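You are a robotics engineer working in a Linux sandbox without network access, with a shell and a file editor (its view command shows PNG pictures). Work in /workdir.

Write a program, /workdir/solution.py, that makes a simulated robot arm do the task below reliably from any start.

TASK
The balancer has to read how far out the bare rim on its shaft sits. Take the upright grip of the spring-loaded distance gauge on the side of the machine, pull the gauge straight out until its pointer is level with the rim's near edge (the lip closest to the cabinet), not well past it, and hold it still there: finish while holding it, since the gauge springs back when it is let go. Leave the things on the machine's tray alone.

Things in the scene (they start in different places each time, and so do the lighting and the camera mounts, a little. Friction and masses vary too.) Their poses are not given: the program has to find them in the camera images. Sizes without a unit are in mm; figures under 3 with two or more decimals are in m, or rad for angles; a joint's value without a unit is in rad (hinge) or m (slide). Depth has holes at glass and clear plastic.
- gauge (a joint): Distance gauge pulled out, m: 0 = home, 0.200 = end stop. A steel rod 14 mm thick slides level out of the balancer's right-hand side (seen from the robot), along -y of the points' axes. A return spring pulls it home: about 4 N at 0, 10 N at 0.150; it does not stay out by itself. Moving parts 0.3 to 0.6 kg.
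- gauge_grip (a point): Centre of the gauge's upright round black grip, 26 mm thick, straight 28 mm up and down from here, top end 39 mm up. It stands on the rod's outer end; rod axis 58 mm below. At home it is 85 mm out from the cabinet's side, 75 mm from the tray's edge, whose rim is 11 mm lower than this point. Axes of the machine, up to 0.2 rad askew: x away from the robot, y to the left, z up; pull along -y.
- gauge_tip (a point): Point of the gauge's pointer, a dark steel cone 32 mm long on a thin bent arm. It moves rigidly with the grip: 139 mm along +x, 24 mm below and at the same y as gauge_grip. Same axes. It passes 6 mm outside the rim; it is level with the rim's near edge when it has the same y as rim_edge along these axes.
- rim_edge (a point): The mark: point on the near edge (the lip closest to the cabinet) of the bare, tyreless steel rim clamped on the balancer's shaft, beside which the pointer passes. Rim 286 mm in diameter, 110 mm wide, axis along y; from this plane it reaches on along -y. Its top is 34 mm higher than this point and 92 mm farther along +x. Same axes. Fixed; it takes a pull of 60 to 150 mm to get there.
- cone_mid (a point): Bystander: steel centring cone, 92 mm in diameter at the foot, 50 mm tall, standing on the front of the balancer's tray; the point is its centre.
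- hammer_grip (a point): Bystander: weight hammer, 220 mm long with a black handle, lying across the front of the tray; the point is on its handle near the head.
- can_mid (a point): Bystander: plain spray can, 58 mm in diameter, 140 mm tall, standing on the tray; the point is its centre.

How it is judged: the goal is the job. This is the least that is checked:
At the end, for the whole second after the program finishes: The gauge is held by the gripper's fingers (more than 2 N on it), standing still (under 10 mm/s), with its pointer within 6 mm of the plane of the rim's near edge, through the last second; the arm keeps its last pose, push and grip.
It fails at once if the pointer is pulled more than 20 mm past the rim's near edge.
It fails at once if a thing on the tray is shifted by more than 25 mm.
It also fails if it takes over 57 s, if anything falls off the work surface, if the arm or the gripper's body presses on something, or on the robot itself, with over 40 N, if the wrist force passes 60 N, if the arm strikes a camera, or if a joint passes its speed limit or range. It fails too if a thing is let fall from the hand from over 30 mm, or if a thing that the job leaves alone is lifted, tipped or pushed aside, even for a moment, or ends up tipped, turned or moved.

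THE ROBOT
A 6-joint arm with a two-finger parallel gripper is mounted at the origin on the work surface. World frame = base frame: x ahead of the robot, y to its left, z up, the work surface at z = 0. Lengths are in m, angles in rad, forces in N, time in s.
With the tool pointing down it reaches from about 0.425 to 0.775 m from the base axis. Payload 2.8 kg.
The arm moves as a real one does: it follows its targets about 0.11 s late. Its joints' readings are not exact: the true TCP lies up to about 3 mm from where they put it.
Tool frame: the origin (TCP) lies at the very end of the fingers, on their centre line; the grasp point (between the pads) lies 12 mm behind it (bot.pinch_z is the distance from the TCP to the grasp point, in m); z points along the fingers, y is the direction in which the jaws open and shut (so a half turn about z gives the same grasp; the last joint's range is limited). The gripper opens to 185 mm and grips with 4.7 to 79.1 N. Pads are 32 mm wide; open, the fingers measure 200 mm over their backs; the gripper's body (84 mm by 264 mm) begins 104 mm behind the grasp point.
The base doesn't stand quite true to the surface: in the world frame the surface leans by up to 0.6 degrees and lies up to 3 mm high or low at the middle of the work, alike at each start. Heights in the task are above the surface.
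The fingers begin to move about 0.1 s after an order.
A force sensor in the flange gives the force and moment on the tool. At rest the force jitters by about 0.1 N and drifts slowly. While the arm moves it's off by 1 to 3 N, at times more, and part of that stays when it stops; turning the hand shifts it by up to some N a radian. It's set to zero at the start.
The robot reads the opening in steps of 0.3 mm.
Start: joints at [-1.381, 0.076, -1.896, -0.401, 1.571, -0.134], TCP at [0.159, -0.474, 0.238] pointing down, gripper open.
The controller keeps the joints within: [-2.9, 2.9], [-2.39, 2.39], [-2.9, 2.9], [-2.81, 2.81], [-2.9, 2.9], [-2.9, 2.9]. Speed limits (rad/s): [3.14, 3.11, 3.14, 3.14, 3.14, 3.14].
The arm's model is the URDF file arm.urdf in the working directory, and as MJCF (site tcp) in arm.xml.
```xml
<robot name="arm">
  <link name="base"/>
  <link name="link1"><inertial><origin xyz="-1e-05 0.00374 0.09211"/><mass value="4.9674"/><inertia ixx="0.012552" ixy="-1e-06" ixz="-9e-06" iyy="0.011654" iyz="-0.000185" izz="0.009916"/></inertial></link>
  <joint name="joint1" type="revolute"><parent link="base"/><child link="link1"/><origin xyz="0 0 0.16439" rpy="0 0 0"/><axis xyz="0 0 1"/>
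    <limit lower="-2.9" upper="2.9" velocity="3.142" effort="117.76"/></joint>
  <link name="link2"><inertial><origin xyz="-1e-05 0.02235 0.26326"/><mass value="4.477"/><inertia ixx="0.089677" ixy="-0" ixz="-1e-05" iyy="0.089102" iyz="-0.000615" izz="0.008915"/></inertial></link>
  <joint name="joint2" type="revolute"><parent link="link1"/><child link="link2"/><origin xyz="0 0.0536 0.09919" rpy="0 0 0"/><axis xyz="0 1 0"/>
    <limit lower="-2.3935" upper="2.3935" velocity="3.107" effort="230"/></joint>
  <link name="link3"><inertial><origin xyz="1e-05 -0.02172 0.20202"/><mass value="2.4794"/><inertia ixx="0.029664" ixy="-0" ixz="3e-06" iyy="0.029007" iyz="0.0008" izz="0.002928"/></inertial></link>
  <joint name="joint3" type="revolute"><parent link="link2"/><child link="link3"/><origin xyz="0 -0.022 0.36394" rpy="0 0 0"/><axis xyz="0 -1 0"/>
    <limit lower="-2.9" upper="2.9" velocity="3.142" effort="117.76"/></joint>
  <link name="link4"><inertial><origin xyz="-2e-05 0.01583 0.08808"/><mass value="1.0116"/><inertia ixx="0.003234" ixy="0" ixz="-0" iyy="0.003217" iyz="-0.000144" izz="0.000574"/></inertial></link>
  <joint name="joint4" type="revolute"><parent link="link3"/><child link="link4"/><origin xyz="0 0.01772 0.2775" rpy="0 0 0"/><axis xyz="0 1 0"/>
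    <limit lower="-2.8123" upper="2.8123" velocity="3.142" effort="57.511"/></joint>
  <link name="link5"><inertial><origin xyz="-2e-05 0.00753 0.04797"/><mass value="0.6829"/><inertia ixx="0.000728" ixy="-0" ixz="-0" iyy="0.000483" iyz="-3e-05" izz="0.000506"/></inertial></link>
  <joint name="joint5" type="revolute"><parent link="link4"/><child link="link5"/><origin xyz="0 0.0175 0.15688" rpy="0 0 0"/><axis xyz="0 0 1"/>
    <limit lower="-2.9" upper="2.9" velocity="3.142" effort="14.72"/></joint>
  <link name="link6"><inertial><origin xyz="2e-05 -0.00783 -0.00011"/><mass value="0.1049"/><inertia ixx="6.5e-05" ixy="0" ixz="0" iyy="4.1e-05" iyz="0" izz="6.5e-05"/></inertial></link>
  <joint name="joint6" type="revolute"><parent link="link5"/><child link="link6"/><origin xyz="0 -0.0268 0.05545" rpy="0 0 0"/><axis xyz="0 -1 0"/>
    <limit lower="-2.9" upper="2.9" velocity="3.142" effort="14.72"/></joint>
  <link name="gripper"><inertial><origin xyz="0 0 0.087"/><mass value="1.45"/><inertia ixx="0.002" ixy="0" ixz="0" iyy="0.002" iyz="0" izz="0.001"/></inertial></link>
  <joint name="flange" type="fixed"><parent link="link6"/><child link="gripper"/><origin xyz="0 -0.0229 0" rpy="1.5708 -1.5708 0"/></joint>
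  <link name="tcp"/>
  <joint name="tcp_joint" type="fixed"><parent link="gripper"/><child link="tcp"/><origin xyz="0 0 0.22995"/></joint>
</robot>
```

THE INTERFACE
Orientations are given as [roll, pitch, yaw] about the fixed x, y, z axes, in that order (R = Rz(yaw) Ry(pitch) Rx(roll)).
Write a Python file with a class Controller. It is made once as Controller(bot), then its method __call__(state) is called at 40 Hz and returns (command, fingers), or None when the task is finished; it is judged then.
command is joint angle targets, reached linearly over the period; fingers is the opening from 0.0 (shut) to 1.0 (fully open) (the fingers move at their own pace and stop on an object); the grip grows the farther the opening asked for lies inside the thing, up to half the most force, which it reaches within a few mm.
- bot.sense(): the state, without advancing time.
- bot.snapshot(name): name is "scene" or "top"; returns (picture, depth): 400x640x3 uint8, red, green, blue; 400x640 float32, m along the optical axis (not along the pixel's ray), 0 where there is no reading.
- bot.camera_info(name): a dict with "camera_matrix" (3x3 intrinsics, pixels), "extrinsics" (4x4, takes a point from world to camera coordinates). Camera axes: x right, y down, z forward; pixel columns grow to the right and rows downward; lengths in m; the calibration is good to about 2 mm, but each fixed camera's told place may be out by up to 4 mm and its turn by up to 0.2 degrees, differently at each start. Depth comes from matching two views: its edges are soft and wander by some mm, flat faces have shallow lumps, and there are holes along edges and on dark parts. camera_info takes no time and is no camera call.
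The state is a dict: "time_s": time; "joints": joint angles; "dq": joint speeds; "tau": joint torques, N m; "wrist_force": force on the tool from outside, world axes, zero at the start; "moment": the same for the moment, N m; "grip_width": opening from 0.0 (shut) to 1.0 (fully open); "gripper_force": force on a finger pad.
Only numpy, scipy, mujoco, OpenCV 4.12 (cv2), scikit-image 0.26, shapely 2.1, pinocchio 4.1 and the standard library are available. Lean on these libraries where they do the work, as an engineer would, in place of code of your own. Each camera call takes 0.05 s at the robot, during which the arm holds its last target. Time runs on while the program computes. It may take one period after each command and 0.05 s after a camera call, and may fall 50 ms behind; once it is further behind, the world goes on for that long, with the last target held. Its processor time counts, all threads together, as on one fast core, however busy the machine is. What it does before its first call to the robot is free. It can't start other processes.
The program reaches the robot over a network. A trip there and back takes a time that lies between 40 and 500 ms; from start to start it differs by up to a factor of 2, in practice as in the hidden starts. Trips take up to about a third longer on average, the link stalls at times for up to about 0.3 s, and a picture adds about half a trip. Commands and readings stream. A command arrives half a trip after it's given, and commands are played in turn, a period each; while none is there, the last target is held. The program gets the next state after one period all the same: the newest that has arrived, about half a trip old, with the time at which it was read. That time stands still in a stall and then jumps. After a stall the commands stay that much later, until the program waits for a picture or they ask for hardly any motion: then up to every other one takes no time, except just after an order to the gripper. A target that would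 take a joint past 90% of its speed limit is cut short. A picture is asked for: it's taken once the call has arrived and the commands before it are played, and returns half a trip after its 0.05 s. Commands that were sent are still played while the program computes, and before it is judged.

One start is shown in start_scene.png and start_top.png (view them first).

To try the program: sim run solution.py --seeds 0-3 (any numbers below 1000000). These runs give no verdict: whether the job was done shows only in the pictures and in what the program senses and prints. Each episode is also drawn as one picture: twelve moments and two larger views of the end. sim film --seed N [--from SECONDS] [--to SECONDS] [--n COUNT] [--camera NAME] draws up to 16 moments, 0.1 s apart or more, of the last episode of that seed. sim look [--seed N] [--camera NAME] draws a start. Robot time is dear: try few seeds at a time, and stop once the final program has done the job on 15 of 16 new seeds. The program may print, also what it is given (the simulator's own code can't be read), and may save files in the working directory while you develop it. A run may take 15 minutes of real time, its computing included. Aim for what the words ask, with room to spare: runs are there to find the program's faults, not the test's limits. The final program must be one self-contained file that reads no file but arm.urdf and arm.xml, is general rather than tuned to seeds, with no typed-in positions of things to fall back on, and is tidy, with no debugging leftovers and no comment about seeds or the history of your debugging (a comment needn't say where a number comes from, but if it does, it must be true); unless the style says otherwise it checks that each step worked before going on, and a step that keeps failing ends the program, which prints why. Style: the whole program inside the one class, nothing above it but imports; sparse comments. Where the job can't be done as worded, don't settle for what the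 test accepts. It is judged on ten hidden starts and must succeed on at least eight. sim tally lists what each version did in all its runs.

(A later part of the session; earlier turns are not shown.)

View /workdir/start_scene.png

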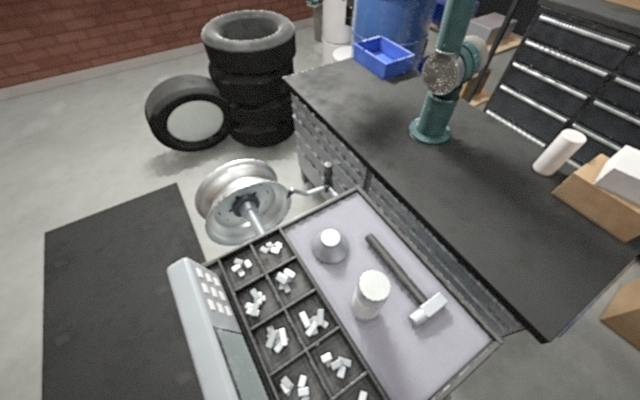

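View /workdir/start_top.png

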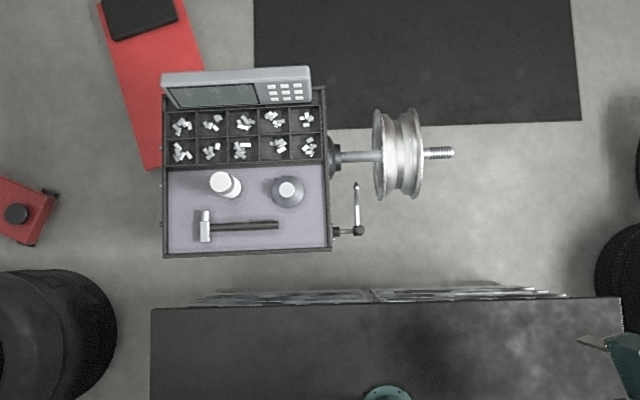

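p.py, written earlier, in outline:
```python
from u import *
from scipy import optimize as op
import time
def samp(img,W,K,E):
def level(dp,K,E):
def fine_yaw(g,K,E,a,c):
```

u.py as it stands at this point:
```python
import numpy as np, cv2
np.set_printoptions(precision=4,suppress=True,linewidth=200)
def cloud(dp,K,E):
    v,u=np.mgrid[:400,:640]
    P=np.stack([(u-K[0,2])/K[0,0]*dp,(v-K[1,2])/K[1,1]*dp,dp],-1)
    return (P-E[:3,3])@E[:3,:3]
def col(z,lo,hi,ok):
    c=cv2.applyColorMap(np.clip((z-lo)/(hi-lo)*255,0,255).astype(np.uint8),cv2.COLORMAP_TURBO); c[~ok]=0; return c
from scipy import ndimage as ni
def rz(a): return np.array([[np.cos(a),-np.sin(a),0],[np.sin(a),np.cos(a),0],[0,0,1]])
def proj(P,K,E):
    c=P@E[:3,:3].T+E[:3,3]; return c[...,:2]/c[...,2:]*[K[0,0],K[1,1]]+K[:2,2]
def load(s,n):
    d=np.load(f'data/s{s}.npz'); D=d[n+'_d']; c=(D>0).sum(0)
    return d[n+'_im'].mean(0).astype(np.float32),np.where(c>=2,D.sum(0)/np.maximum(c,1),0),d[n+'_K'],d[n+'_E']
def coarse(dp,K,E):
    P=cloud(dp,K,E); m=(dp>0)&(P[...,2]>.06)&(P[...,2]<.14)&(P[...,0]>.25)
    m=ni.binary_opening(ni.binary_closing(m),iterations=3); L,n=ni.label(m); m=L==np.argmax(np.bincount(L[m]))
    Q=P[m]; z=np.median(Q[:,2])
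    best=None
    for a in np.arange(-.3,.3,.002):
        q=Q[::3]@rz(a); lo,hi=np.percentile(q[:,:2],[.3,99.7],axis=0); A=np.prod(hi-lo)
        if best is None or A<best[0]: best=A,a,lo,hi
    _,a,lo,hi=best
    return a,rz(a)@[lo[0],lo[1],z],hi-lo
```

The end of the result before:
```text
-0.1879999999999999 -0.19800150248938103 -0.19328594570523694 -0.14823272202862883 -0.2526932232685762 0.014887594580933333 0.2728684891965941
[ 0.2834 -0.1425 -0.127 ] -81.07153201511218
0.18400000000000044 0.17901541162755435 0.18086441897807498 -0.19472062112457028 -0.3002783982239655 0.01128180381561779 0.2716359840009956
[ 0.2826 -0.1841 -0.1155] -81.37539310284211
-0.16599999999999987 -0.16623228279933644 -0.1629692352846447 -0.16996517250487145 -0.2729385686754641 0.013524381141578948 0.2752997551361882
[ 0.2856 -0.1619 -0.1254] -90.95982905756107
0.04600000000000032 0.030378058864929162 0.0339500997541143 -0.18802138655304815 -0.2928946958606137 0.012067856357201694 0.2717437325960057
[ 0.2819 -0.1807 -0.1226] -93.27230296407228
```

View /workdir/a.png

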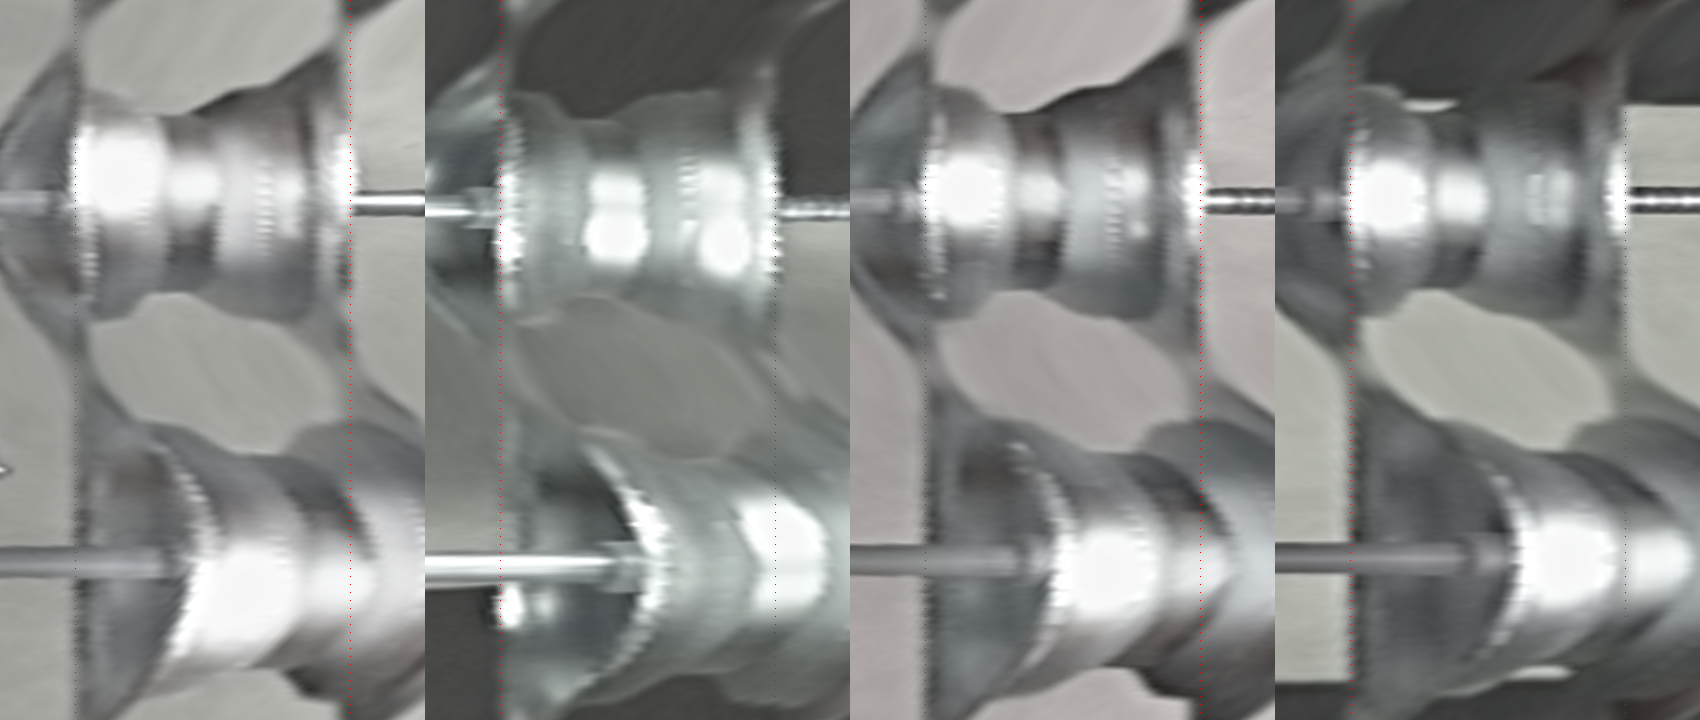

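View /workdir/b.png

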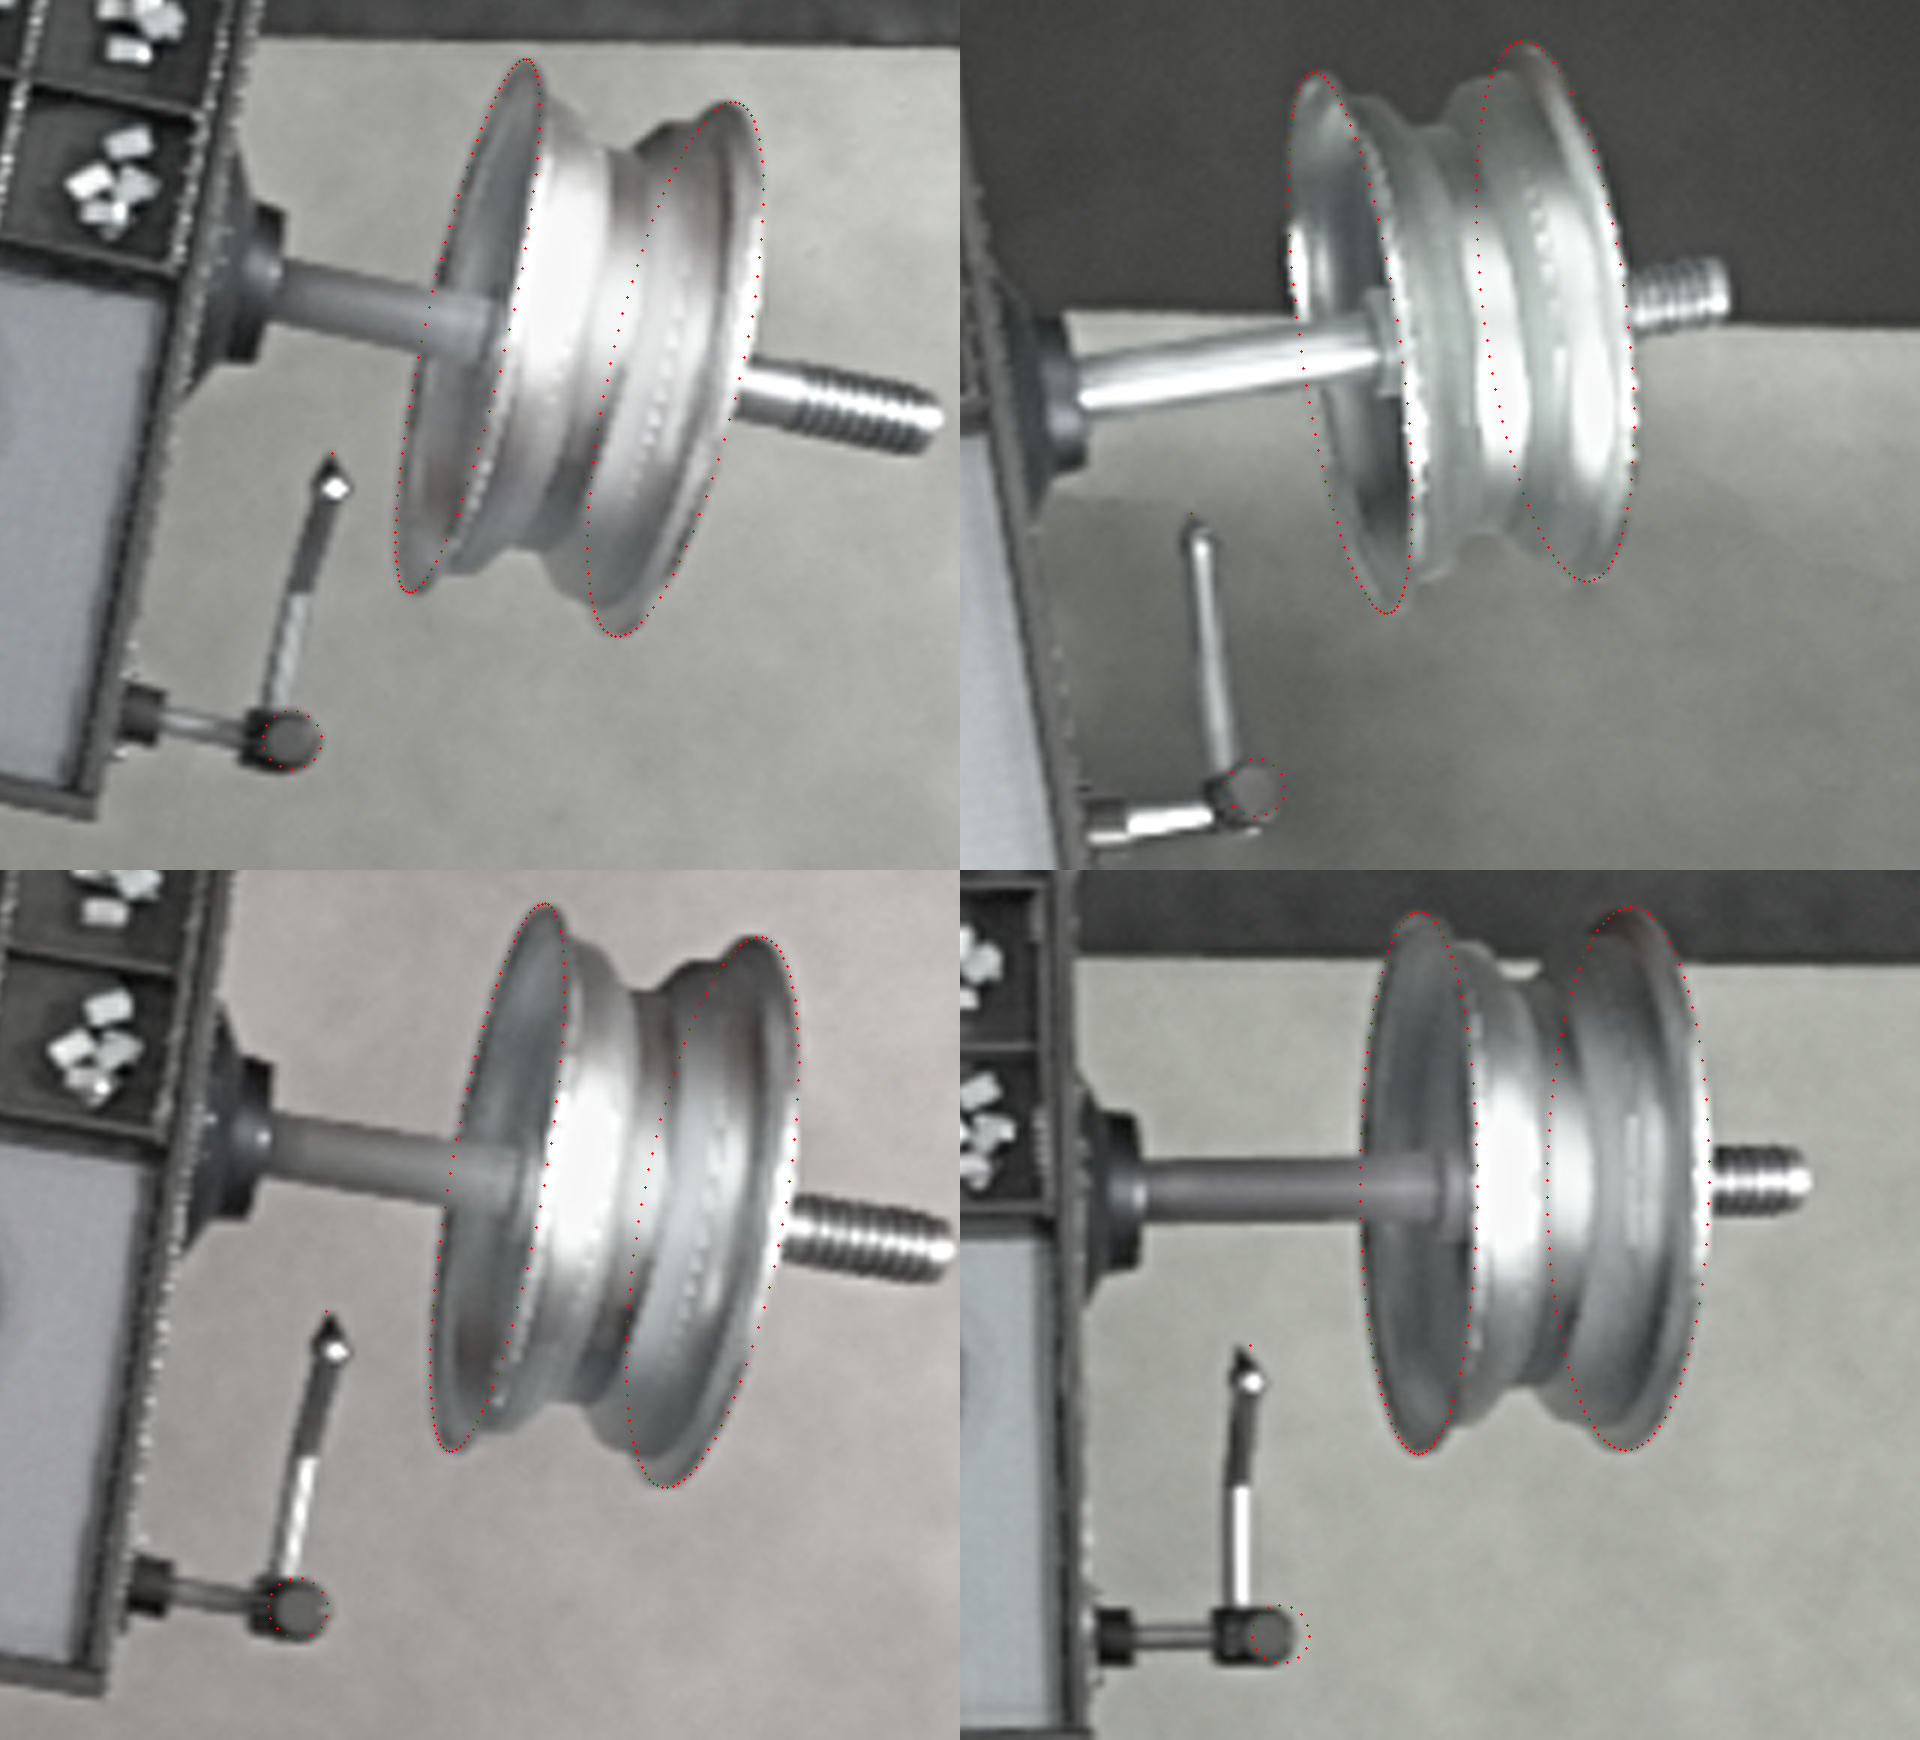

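```bash
cd /workdir; cat > p2.py <<'E'
from p import *
import mujoco
m=mujoco.MjModel.from_xml_path('arm.xml'); d=mujoco.MjData(m); d.qpos[:]=[-1.381, 0.076, -1.896, -0.401, 1.571, -0.134]; mujoco.mj_kinematics(m,d); print(d.site_xpos,d.site_xmat.reshape(3,3), d.xpos)
o=[];o2=[]
for s,(px,py) in enumerate(((.2834,-.0745),(.2826,-.072),(.2856,-.074),(.2819,-.070))):
    im,dp,K,E=load(s,'top'); E=level(dp,K,E); a0,c,sz=coarse(dp,K,E); g=np.log(im.mean(2)+10); a=fine_yaw(g,K,E,a0,c)
    g0=np.array([px-.235,py,.020])
    x,y=np.meshgrid(np.arange(.16,-.07,-.0003),np.arange(.11,-.03,-.0003),indexing='ij')
    z=np.interp(x,[.06,.118,.139],[-.058,0,-.024]); z[y>.05]=-.011; z[(x<.016)&(y<.05)]=.039
    r=samp(im,(np.stack([x,y,z],-1)+g0)@rz(a).T+c,K,E).clip(0,255).astype(np.uint8)[...,::-1].copy()
    for yy in (.075,.006,-.006): r[::8,int((.11-yy)/.0003)]=(0,0,255)
    o.append(r)
    i2,d2,K2,E2=load(s,'scene'); E2=level(d2,K2,E2)
    x,z=np.meshgrid(np.arange(-.04,.16,.00043),np.arange(.06,-.1,-.00043))
    r=samp(i2,(np.stack([x,0*x,z],-1)+g0)@rz(a).T+c,K2,E2).clip(0,255).astype(np.uint8)[...,::-1].copy()
    for xx,zz in ((0,.039),(0,-.058),(.06,-.058),(.118,0),(.139,-.024)): cv2.circle(r,(int((xx+.04)/.00043),int((.06-zz)/.00043)),2,(0,0,255),-1)
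    o2.append(r)
A=np.hstack(o);B=np.hstack(o2); w=min(A.shape[1],B.shape[1]); cv2.imwrite('a.png',np.vstack([A[:,:w],B[:,:w]]))
E
python3 p2.py
```

View /workdir/a.png

```text
[[ 0.1591 -0.4739  0.2384]] [[ 0.3182 -0.948   0.0002]
 [-0.948  -0.3182  0.0002]
 [-0.0002 -0.0002 -1.    ]] [[ 0.      0.      0.    ]
 [ 0.      0.      0.1644]
 [ 0.0526  0.0101  0.2636]
 [ 0.0362 -0.0212  0.6265]
 [ 0.1018 -0.2687  0.5181]
 [ 0.1486 -0.4195  0.5181]
 [ 0.1591 -0.4739  0.4913]
 [ 0.1591 -0.4739  0.4684]]
```

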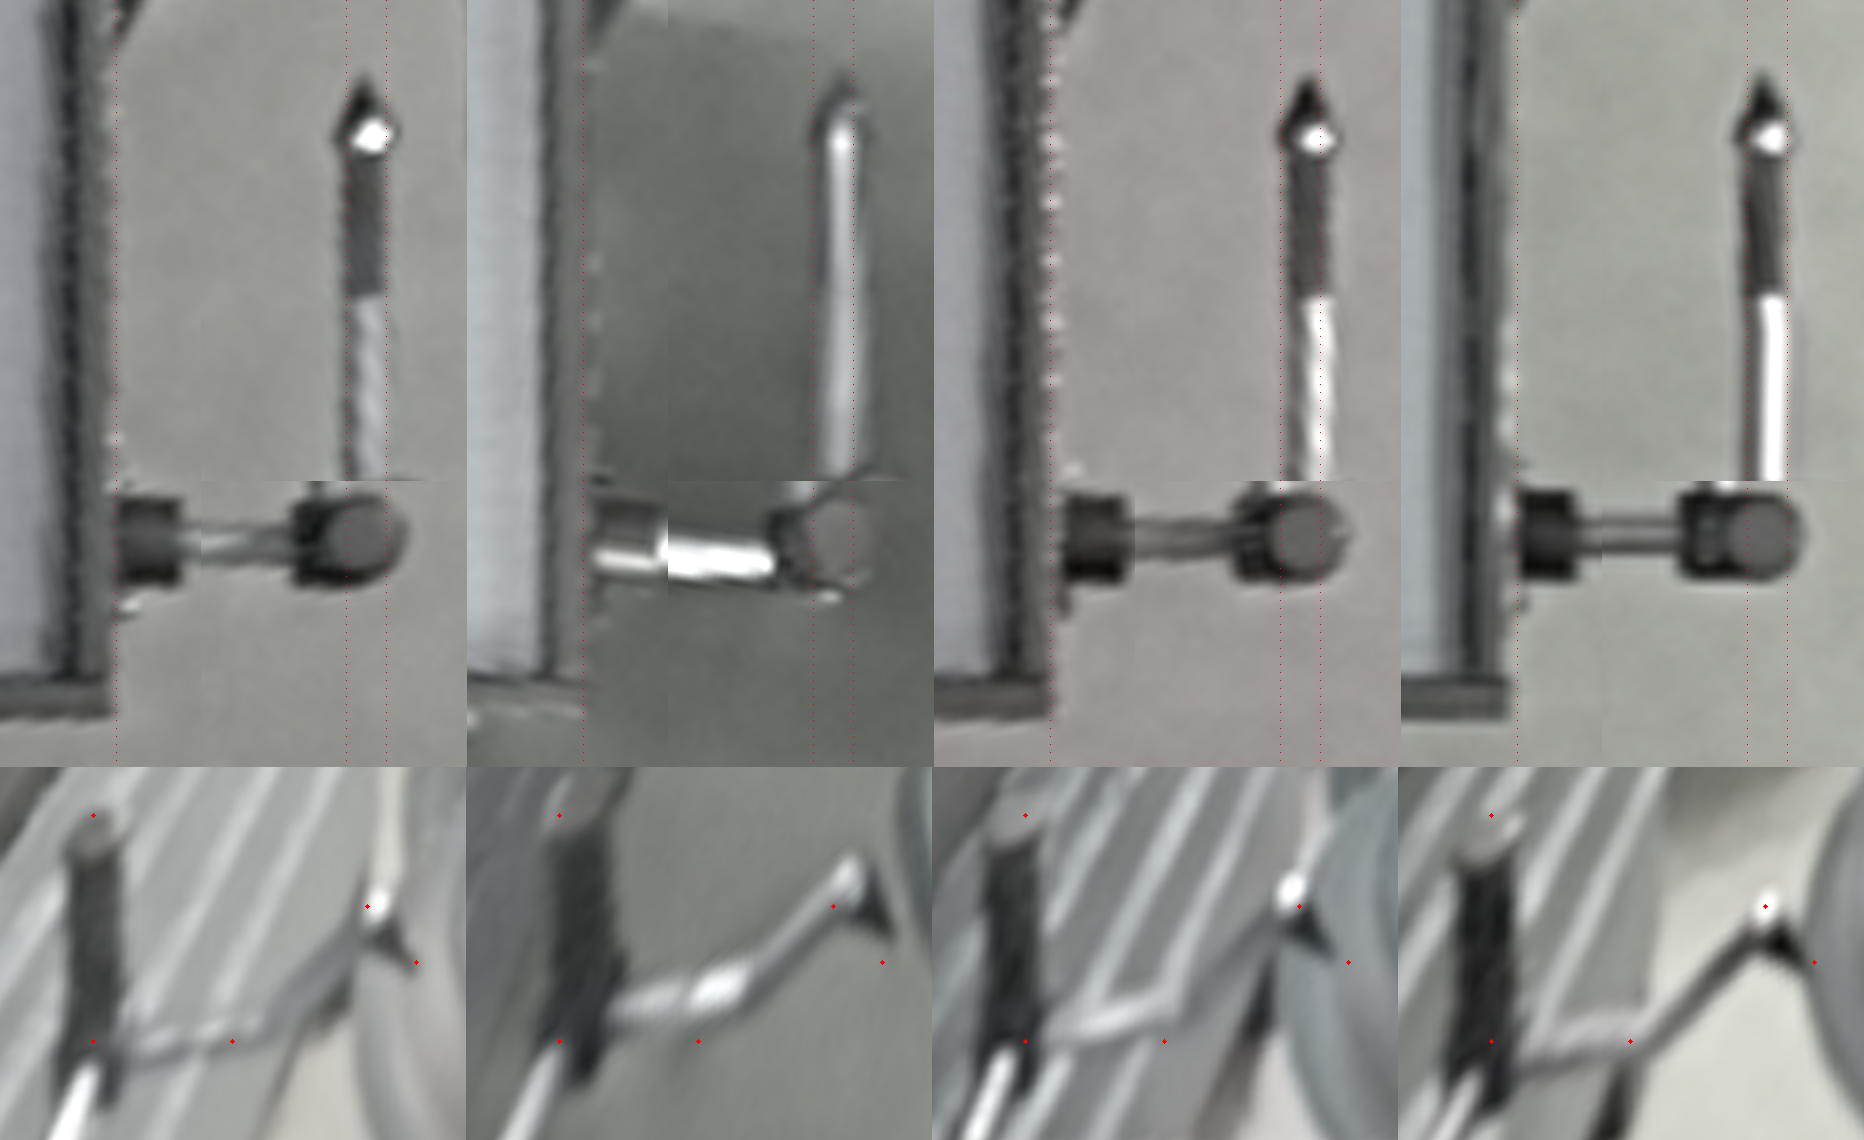

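```bash
cd /workdir; cat > solution.py <<'E'
import cv2
import mujoco
import numpy as np
from scipy import ndimage, optimize
from scipy.spatial.transform import Rotation


class Controller:
    """Measures the gap from pointer to rim in the top picture and pulls the gauge out by that much.

    The jaws shut along the pull, so the grip cannot slip. The gauge's home is felt as the
    inner finger picks it up, so the pull does not depend on where the camera is told to be.
    """

    DT = 0.025
    STROKE = 0.185
    GRIP_WIDTH = 0.026
    RIM_RADIUS = 0.143
    RIM_WIDTH = 0.110
    TRAY_TO_GRIP = 0.075
    TRAY_FLOOR_TO_GRIP = 0.024
    GRIP_TO_AXLE = np.array([0.235, 0.0, -0.1376])
    OPEN = 0.090
    PICK_UP = 0.014
    HOVER = 0.120

    class Failure(Exception):
        pass

    def __init__(self, bot):
        self.bot = bot
        self.model = mujoco.MjModel.from_xml_path("arm.xml")
        self.data = mujoco.MjData(self.model)
        self.state = None
        self.q = None
        self.width = self.STROKE
        self.steps = self.job()

    def __call__(self, state):
        self.state = state
        if self.q is None:
            self.q = np.array(state["joints"], float)
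        try:
            next(self.steps)
        except StopIteration:
            return None
        except self.Failure as why:
            print(f"Giving up: {why}")
            return None
        return self.q.copy(), self.width / self.STROKE

    # The job

    def job(self):
        yield from self.attempt(self.survey)
        yield from self.approach()
        yield from self.attempt(self.grasp)
        yield from self.pull()
        yield from self.verify()

    def attempt(self, step, tries=3):
        for left in reversed(range(tries)):
            try:
                return (yield from step())
            except self.Failure as why:
                if not left:
                    raise
                print(f"Trying again: {why}")

    def require(self, condition, why):
        if not condition:
            raise self.Failure(why)

    def survey(self):
        yield
        top = self.look("top", 4)
        corner, axes = self.find_tray(top)
        self.view = self.reframe(top, corner, axes)
        self.axle = self.find_rim(self.view)
        home = self.axle - self.GRIP_TO_AXLE
        home[1] = self.find_gauge(self.view, home)
        self.home = home
        self.distance = home[1] - self.axle[1]
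        self.require(0.054 < self.distance < 0.156, f"a pull of {self.distance:.3f} m is implausible")
        self.axes = top["level"] @ axes
        self.grip = top["level"] @ (corner + axes @ home)
        print(f"Grip at {self.grip.round(3)}, rim's edge {1000 * self.distance:.1f} mm beyond the pointer")

    def approach(self):
        start = self.pose(self.q)[1]
        choices = [self.axes @ np.diag([side, -side, -1.0]) for side in (1, -1)]
        self.offset = np.array([0.0, -self.PICK_UP, self.HOVER])
        solved = []
        for self.hand in choices:
            try:
                solved.append((self.solve(self.offset), self.hand))
            except self.Failure:
                pass
        self.require(solved, "the grip is out of reach")
        goal, self.hand = min(solved, key=lambda s: abs(s[0][5]))
        self.width = self.OPEN
        start = self.q
        for s in self.ramp(1.0 + np.abs(goal - start).max()):
            self.q = start + s * (goal - start)
            yield
        self.zero = yield from self.settle()
        yield from self.move(np.array([0.0, -self.PICK_UP, 0.0]), 2.2, 15.0)
        force = yield from self.settle()
        self.require(np.linalg.norm(force - self.zero) < 6.0, "the fingers landed on something")

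    def grasp(self):
        self.width = self.OPEN
        yield from self.wait_until(lambda: self.opening() > self.OPEN - 0.002, "the fingers do not open")
        self.zero = yield from self.settle()
        trace = []
        while self.width > self.GRIP_WIDTH - 0.002:
            self.width -= 0.018 * self.DT
            yield
            trace.append((self.opening(), self.force()[1] - self.zero[1]))
        yield from self.wait_until(lambda: self.opening() < self.GRIP_WIDTH + 0.003, "the fingers do not shut")
        force = yield from self.settle()
        self.require(self.holding(), "the grip is not between the fingers")
        widths, loads = np.array(trace).T
        first = np.argmax(loads > 1.5)
        self.require(first > 0, "the gauge's spring was not felt")
        self.require(widths[first - 1] - widths[first] < 0.003, "the first touch fell in a gap in the readings")
        pulled = (widths[first - 1:first + 1].mean() - self.opening()) / 2
        self.goal = self.position()[1] + pulled - self.distance
        print(f"Holding the grip {1000 * pulled:.1f} mm out")

    def pull(self):
        for _ in range(2):
            yield from self.move(self.offset + [0, (self.goal - self.position()[1]) * (0.5 if _ == 0 else 1), 0], 2.0, 35.0)
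            yield from self.settle()

    def verify(self):
        yield from self.settle()
        print(self.goal - self.position()[1])

    # Motion; offsets are those of the grasp point from the grip's home, along the machine's axes

    def pose(self, q):
        self.data.qpos[:] = q
        mujoco.mj_kinematics(self.model, self.data)
        site = self.data.site("tcp")
        return site.xpos.copy(), site.xmat.reshape(3, 3).copy()

    def solve(self, offset):
        target = self.grip + self.axes @ offset + self.bot.pinch_z * self.hand[:, 2]
        q, jac = self.q.copy(), np.zeros((6, 6))
        for _ in range(100):
            p, rot = self.pose(q)
            error = np.r_[target - p, Rotation.from_matrix(self.hand @ rot.T).as_rotvec()]
            if np.linalg.norm(error) < 1e-6:
                break
            mujoco.mj_comPos(self.model, self.data)
            mujoco.mj_jacSite(self.model, self.data, jac[:3], jac[3:], self.model.site("tcp").id)
            step = np.linalg.solve(jac.T @ jac + 1e-6 * np.eye(6), jac.T @ error)
            q += step * min(1.0, 0.2 / np.abs(step).max())
        inside = np.all(np.abs(q) < self.model.jnt_range[:, 1] - 0.05)
        self.require(inside and np.linalg.norm(error) < 1e-6, "the grip is out of reach")
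        return q

    def ramp(self, seconds):
        t = np.linspace(0, 1, int(seconds / self.DT) + 1)[1:]
        return t ** 3 * (10 - 15 * t + 6 * t * t)

    def move(self, offset, seconds, limit):
        start = self.offset
        for s in self.ramp(seconds):
            self.offset = start + s * (offset - start)
            self.q = self.solve(self.offset)
            yield
            self.require(np.linalg.norm(self.force() - self.zero) < limit, "the hand met too much resistance")

    def wait_until(self, done, why):
        for _ in range(int(4.0 / self.DT)):
            if done():
                return
            yield
        raise self.Failure(why)

    def settle(self):
        """Waits until the readings show the arm at rest on its target; returns the mean force."""
        since, forces = self.state["time_s"], []
        while len(forces) < 10 or self.state["time_s"] < since + 0.8:
            yield
            lag = np.linalg.norm(self.position() - self.offset)
            still = np.abs(self.state["dq"]).max() < 0.015 and lag < 0.005
            forces = forces + [self.force()] if still else []
            self.require(self.state["time_s"] < since + 5.0, "the arm does not come to rest")
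        return np.mean(forces[-10:], axis=0)

    def position(self):
        p, rot = self.pose(self.state["joints"])
        return (p - self.bot.pinch_z * rot[:, 2] - self.grip) @ self.axes

    def force(self):
        return self.state["wrist_force"] @ self.axes

    def opening(self):
        return self.state["grip_width"] * self.STROKE

    def holding(self):
        return abs(self.opening() - self.GRIP_WIDTH) < 0.004 and self.state["gripper_force"] > 4.0

    # Vision

    def look(self, name, count):
        """Averages some pictures, and gives them in a frame levelled on the floor."""
        pictures, depths = map(np.array, zip(*(self.bot.snapshot(name) for _ in range(count))))
        info = self.bot.camera_info(name)
        matrix, extrinsics = np.array(info["camera_matrix"]), np.array(info["extrinsics"])
        hits = (depths > 0).sum(0)
        depth = np.where(2 * hits >= count, depths.sum(0) / np.maximum(hits, 1), np.nan)
        rows, cols = np.indices(depth.shape)
        rays = np.dstack([cols, rows, np.ones_like(rows)]) @ np.linalg.inv(matrix).T
        cloud = (rays * depth[..., None] - extrinsics[:3, 3]) @ extrinsics[:3, :3]
        view = {"grey": np.log(pictures.mean((0, 3)) + 10).astype(np.float32),
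                "cloud": cloud, "projection": matrix @ extrinsics[:3]}
        floor = cloud[cloud[..., 2] < -0.1][::10]
        self.require(len(floor) > 500, "the floor is not in view")
        design = np.c_[floor[:, :2], np.ones(len(floor))]
        keep = np.abs(floor[:, 2] - np.median(floor[:, 2])) < 0.04
        for _ in range(5):
            plane = np.linalg.lstsq(design[keep], floor[keep, 2], rcond=None)[0]
            misfit = floor[:, 2] - design @ plane
            keep = np.abs(misfit) < 2.5 * misfit[keep].std()
        level = Rotation.from_rotvec([plane[1], -plane[0], 0]).as_matrix()
        return self.reframe(dict(view, level=level), np.zeros(3), level)

    def reframe(self, view, origin, axes):
        frame = np.block([[axes, origin[:, None]], [np.zeros(3), 1]])
        return dict(view, cloud=(view["cloud"] - origin) @ axes, projection=view["projection"] @ frame)

    def pixels(self, view, points):
        h = points @ view["projection"][:, :3].T + view["projection"][:, 3]
        return h[..., :2] / h[..., 2:]

    def sample(self, view, pixels):
        return cv2.remap(view["grey"], pixels.astype(np.float32), None, cv2.INTER_CUBIC)

    def edge_score(self, view, curves, shifts):
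        """How well the curves, moved by each shift, lie on edges of either sign."""
        scores = []
        for curve in curves:
            pixels = self.pixels(view, curve + shifts[:, None])
            tangent = np.gradient(pixels, axis=1)
            half = 0.5 * tangent[..., ::-1] * [1, -1] / np.linalg.norm(tangent, axis=2, keepdims=True)
            contrast = self.sample(view, pixels + half) - self.sample(view, pixels - half)
            scores.append(np.sqrt(np.abs(contrast) + 0.01))
        return np.hstack(scores).mean(1)

    def find_tray(self, view):
        """Returns the front right corner of the tray, at the height of its floor, and its axes."""
        cloud = view["cloud"]
        mask = (cloud[..., 2] > 0.04) & (cloud[..., 2] < 0.16)
        labels, count = ndimage.label(ndimage.binary_opening(ndimage.binary_closing(mask), iterations=3))
        self.require(count, "the tray is not in view")
        points = cloud[mask & (labels == 1 + np.argmax(np.bincount(labels.ravel())[1:]))][::3]

        def turn(yaw):
            return Rotation.from_euler("z", yaw).as_matrix()

        def bounds(yaw):
            return np.percentile(points @ turn(yaw), [0.3, 99.7], axis=0)

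        yaw = min(np.arange(-0.3, 0.3, 0.005), key=lambda a: np.ptp(bounds(a), axis=0)[:2].prod())
        low, high = bounds(yaw)
        self.require(np.all(np.abs(high - low - 0.47)[:2] < 0.06), "what was found is not the tray")
        height = np.median(points[(points @ turn(yaw))[:, 0] < low[0] + 0.22, 2])
        centre = turn(yaw) @ np.r_[(low + high)[:2] / 2, height + 0.013]

        # At the true yaw the tray's lines run along the grid and its mean profiles are sharpest.
        span = np.arange(-0.25, 0.25, 0.0015)
        grid = np.dstack(np.meshgrid(span, span, [0.0], indexing="ij"))
        yaws, sharpness = yaw + np.arange(-0.045, 0.046, 0.003), []
        for a in yaws:
            patch = self.sample(view, self.pixels(view, centre + grid @ turn(a).T))
            sharpness.append(sum(np.sum(np.diff(patch.mean(k)) ** 2) for k in (0, 1)))
        best = np.argmax(sharpness)
        self.require(2 <= best < len(yaws) - 2, "the tray's direction is unclear")
        a, b, _ = np.polyfit(yaws[best - 2:best + 3], sharpness[best - 2:best + 3], 2)
        yaw = -b / (2 * a)
        return turn(yaw) @ np.r_[bounds(yaw)[0, :2], height], turn(yaw)

    def find_rim(self, view):
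        """Returns the centre of the rim's near lip, in the tray's frame."""
        x, y, z = np.moveaxis(view["cloud"], 2, 0)
        points = view["cloud"][(x > 0.12) & (x < 0.47) & (y < -0.11) & (y > -0.38) & (z > -0.045) & (z < 0.06)]
        self.require(len(points) > 500, "the rim is not in view")
        low, high = np.percentile(points, [1, 99], axis=0)
        height = self.TRAY_FLOOR_TO_GRIP + self.GRIP_TO_AXLE[2]
        centre = np.array([(low[0] + high[0]) / 2, (low[1] + high[1] + self.RIM_WIDTH) / 2, height])
        angles = np.radians(np.arange(0, 360, 2))
        near = self.RIM_RADIUS * np.c_[np.cos(angles), 0 * angles, np.sin(angles)]
        lips = [near, near[angles <= np.pi] - [0, self.RIM_WIDTH, 0]]
        for step, count in ((0.001, 14), (0.0002, 5)):
            span = step * np.arange(-count, count + 1)
            shifts = centre + np.stack(np.meshgrid(span, span, [0.0]), -1).reshape(-1, 3)
            scores = self.edge_score(view, lips, shifts)
            centre = shifts[np.argmax(scores)]
        return centre

    def gauge_outline(self):
        x = np.linspace(0.025, 0.108, 40)
        arm = np.c_[x, 0 * x, np.interp(x, [0, 0.07, 0.118], [-0.058, -0.048, 0])]
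        cone = np.linspace([0.120, 0.008, -0.002], [0.137, 0.001, -0.022], 10)
        return [arm + [0, 0.006, 0], arm - [0, 0.006, 0], cone, cone * [1, -1, 1]]

    def find_gauge(self, view, home):
        """Returns the y of the gauge at home, from its pointer, its grip and the tray's edge."""
        angles = np.radians(np.arange(-180, 1, 10))
        top = np.c_[0.013 * np.cos(angles), 0.013 * np.sin(angles), np.full(len(angles), 0.035)]
        edge = np.linspace([-0.04, self.TRAY_TO_GRIP, -0.011], [0.16, self.TRAY_TO_GRIP, -0.011], 40)
        ys = np.arange(-0.015, 0.015, 0.0002) - self.TRAY_TO_GRIP
        scores = self.edge_score(view, self.gauge_outline() + [top, edge], home * [1, 0, 1] + np.outer(ys, [0, 1, 0]))
        return ys[np.argmax(scores)]
E
cat > off.py <<'E'
import sys,time,numpy as np,importlib,cv2
import solution
np.set_printoptions(precision=4,suppress=True,linewidth=200)
class Bot:
    pinch_z=.0115
    def __init__(s,f): s.d=dict(np.load(f)); s.i=0
    def snapshot(s,n): s.i+=1; k=s.i%len(s.d[n+'_im']); return s.d[n+'_im'][k],s.d[n+'_d'][k]
    def camera_info(s,n): return dict(camera_matrix=s.d[n+'_K'],extrinsics=s.d[n+'_E'])
def run(s):
    c=solution.Controller(Bot(f'data/s{s}.npz')); t=time.process_time(); list(c.survey()); c.t=time.process_time()-t; return c
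if __name__=='__main__':
  for s in sys.argv[1:]:
    c=run(s); v=c.view; h=c.home
    ys=np.arange(-.008,.008,.0002); sh=h+np.outer(ys,[0,1,0]); b=lambda cv,sh: round(1000*ys[np.argmax(c.edge_score(v,cv,sh))],1)
    o=c.gauge_outline(); edge=np.linspace([-0.04,.075,-.011],[.16,.075,-.011],40)
    an=np.radians(np.arange(0,360,2)); near=.143*np.c_[np.cos(an),0*an,np.sin(an)]; s2=c.axle+np.outer(ys,[0,1,0])
    print(' ',s,'t%.2f'%c.t,'yaw %.4f'%np.arctan2(c.axes[1,0],c.axes[0,0]),c.axle,h,'arm',b(o[:2],sh),'cone',b(o[2:],sh),'edge',b([edge],sh),'| nearTop',b([near[:90]],s2),'nearBot',b([near[90:]],s2),'far',b([near[:90]-[0,.11,0]],s2))
E
python3 off.py 0 1 2 3
```

```text
Grip at [0.466 0.032 0.123], rim's edge 67.6 mm beyond the pointer
  0 t0.53 yaw -0.1978 [ 0.2842 -0.1374 -0.1136] [ 0.0492 -0.0698  0.024 ] arm 0.2 cone -0.2 edge 7.8 | nearTop -0.0 nearBot -1.0 far 0.8
Grip at [0.573 0.071 0.113], rim's edge 108.5 mm beyond the pointer
  1 t0.51 yaw 0.1792 [ 0.2842 -0.1823 -0.1136] [ 0.0492 -0.0738  0.024 ] arm -0.2 cone 3.4 edge 1.4 | nearTop 0.4 nearBot 0.2 far -0.6
Grip at [0.447 0.028 0.117], rim's edge 84.6 mm beyond the pointer
  2 t0.52 yaw -0.1661 [ 0.2843 -0.1582 -0.1136] [ 0.0493 -0.0736  0.024 ] arm -0.0 cone 0.2 edge 3.8 | nearTop -0.6 nearBot -0.6 far 1.0
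Grip at [ 0.491 -0.023  0.119], rim's edge 111.4 mm beyond the pointer
  3 t0.51 yaw 0.0306 [ 0.2847 -0.181  -0.1136] [ 0.0497 -0.0696  0.024 ] arm -0.0 cone -0.2 edge 3.2 | nearTop 0.4 nearBot -0.8 far 0.8
```

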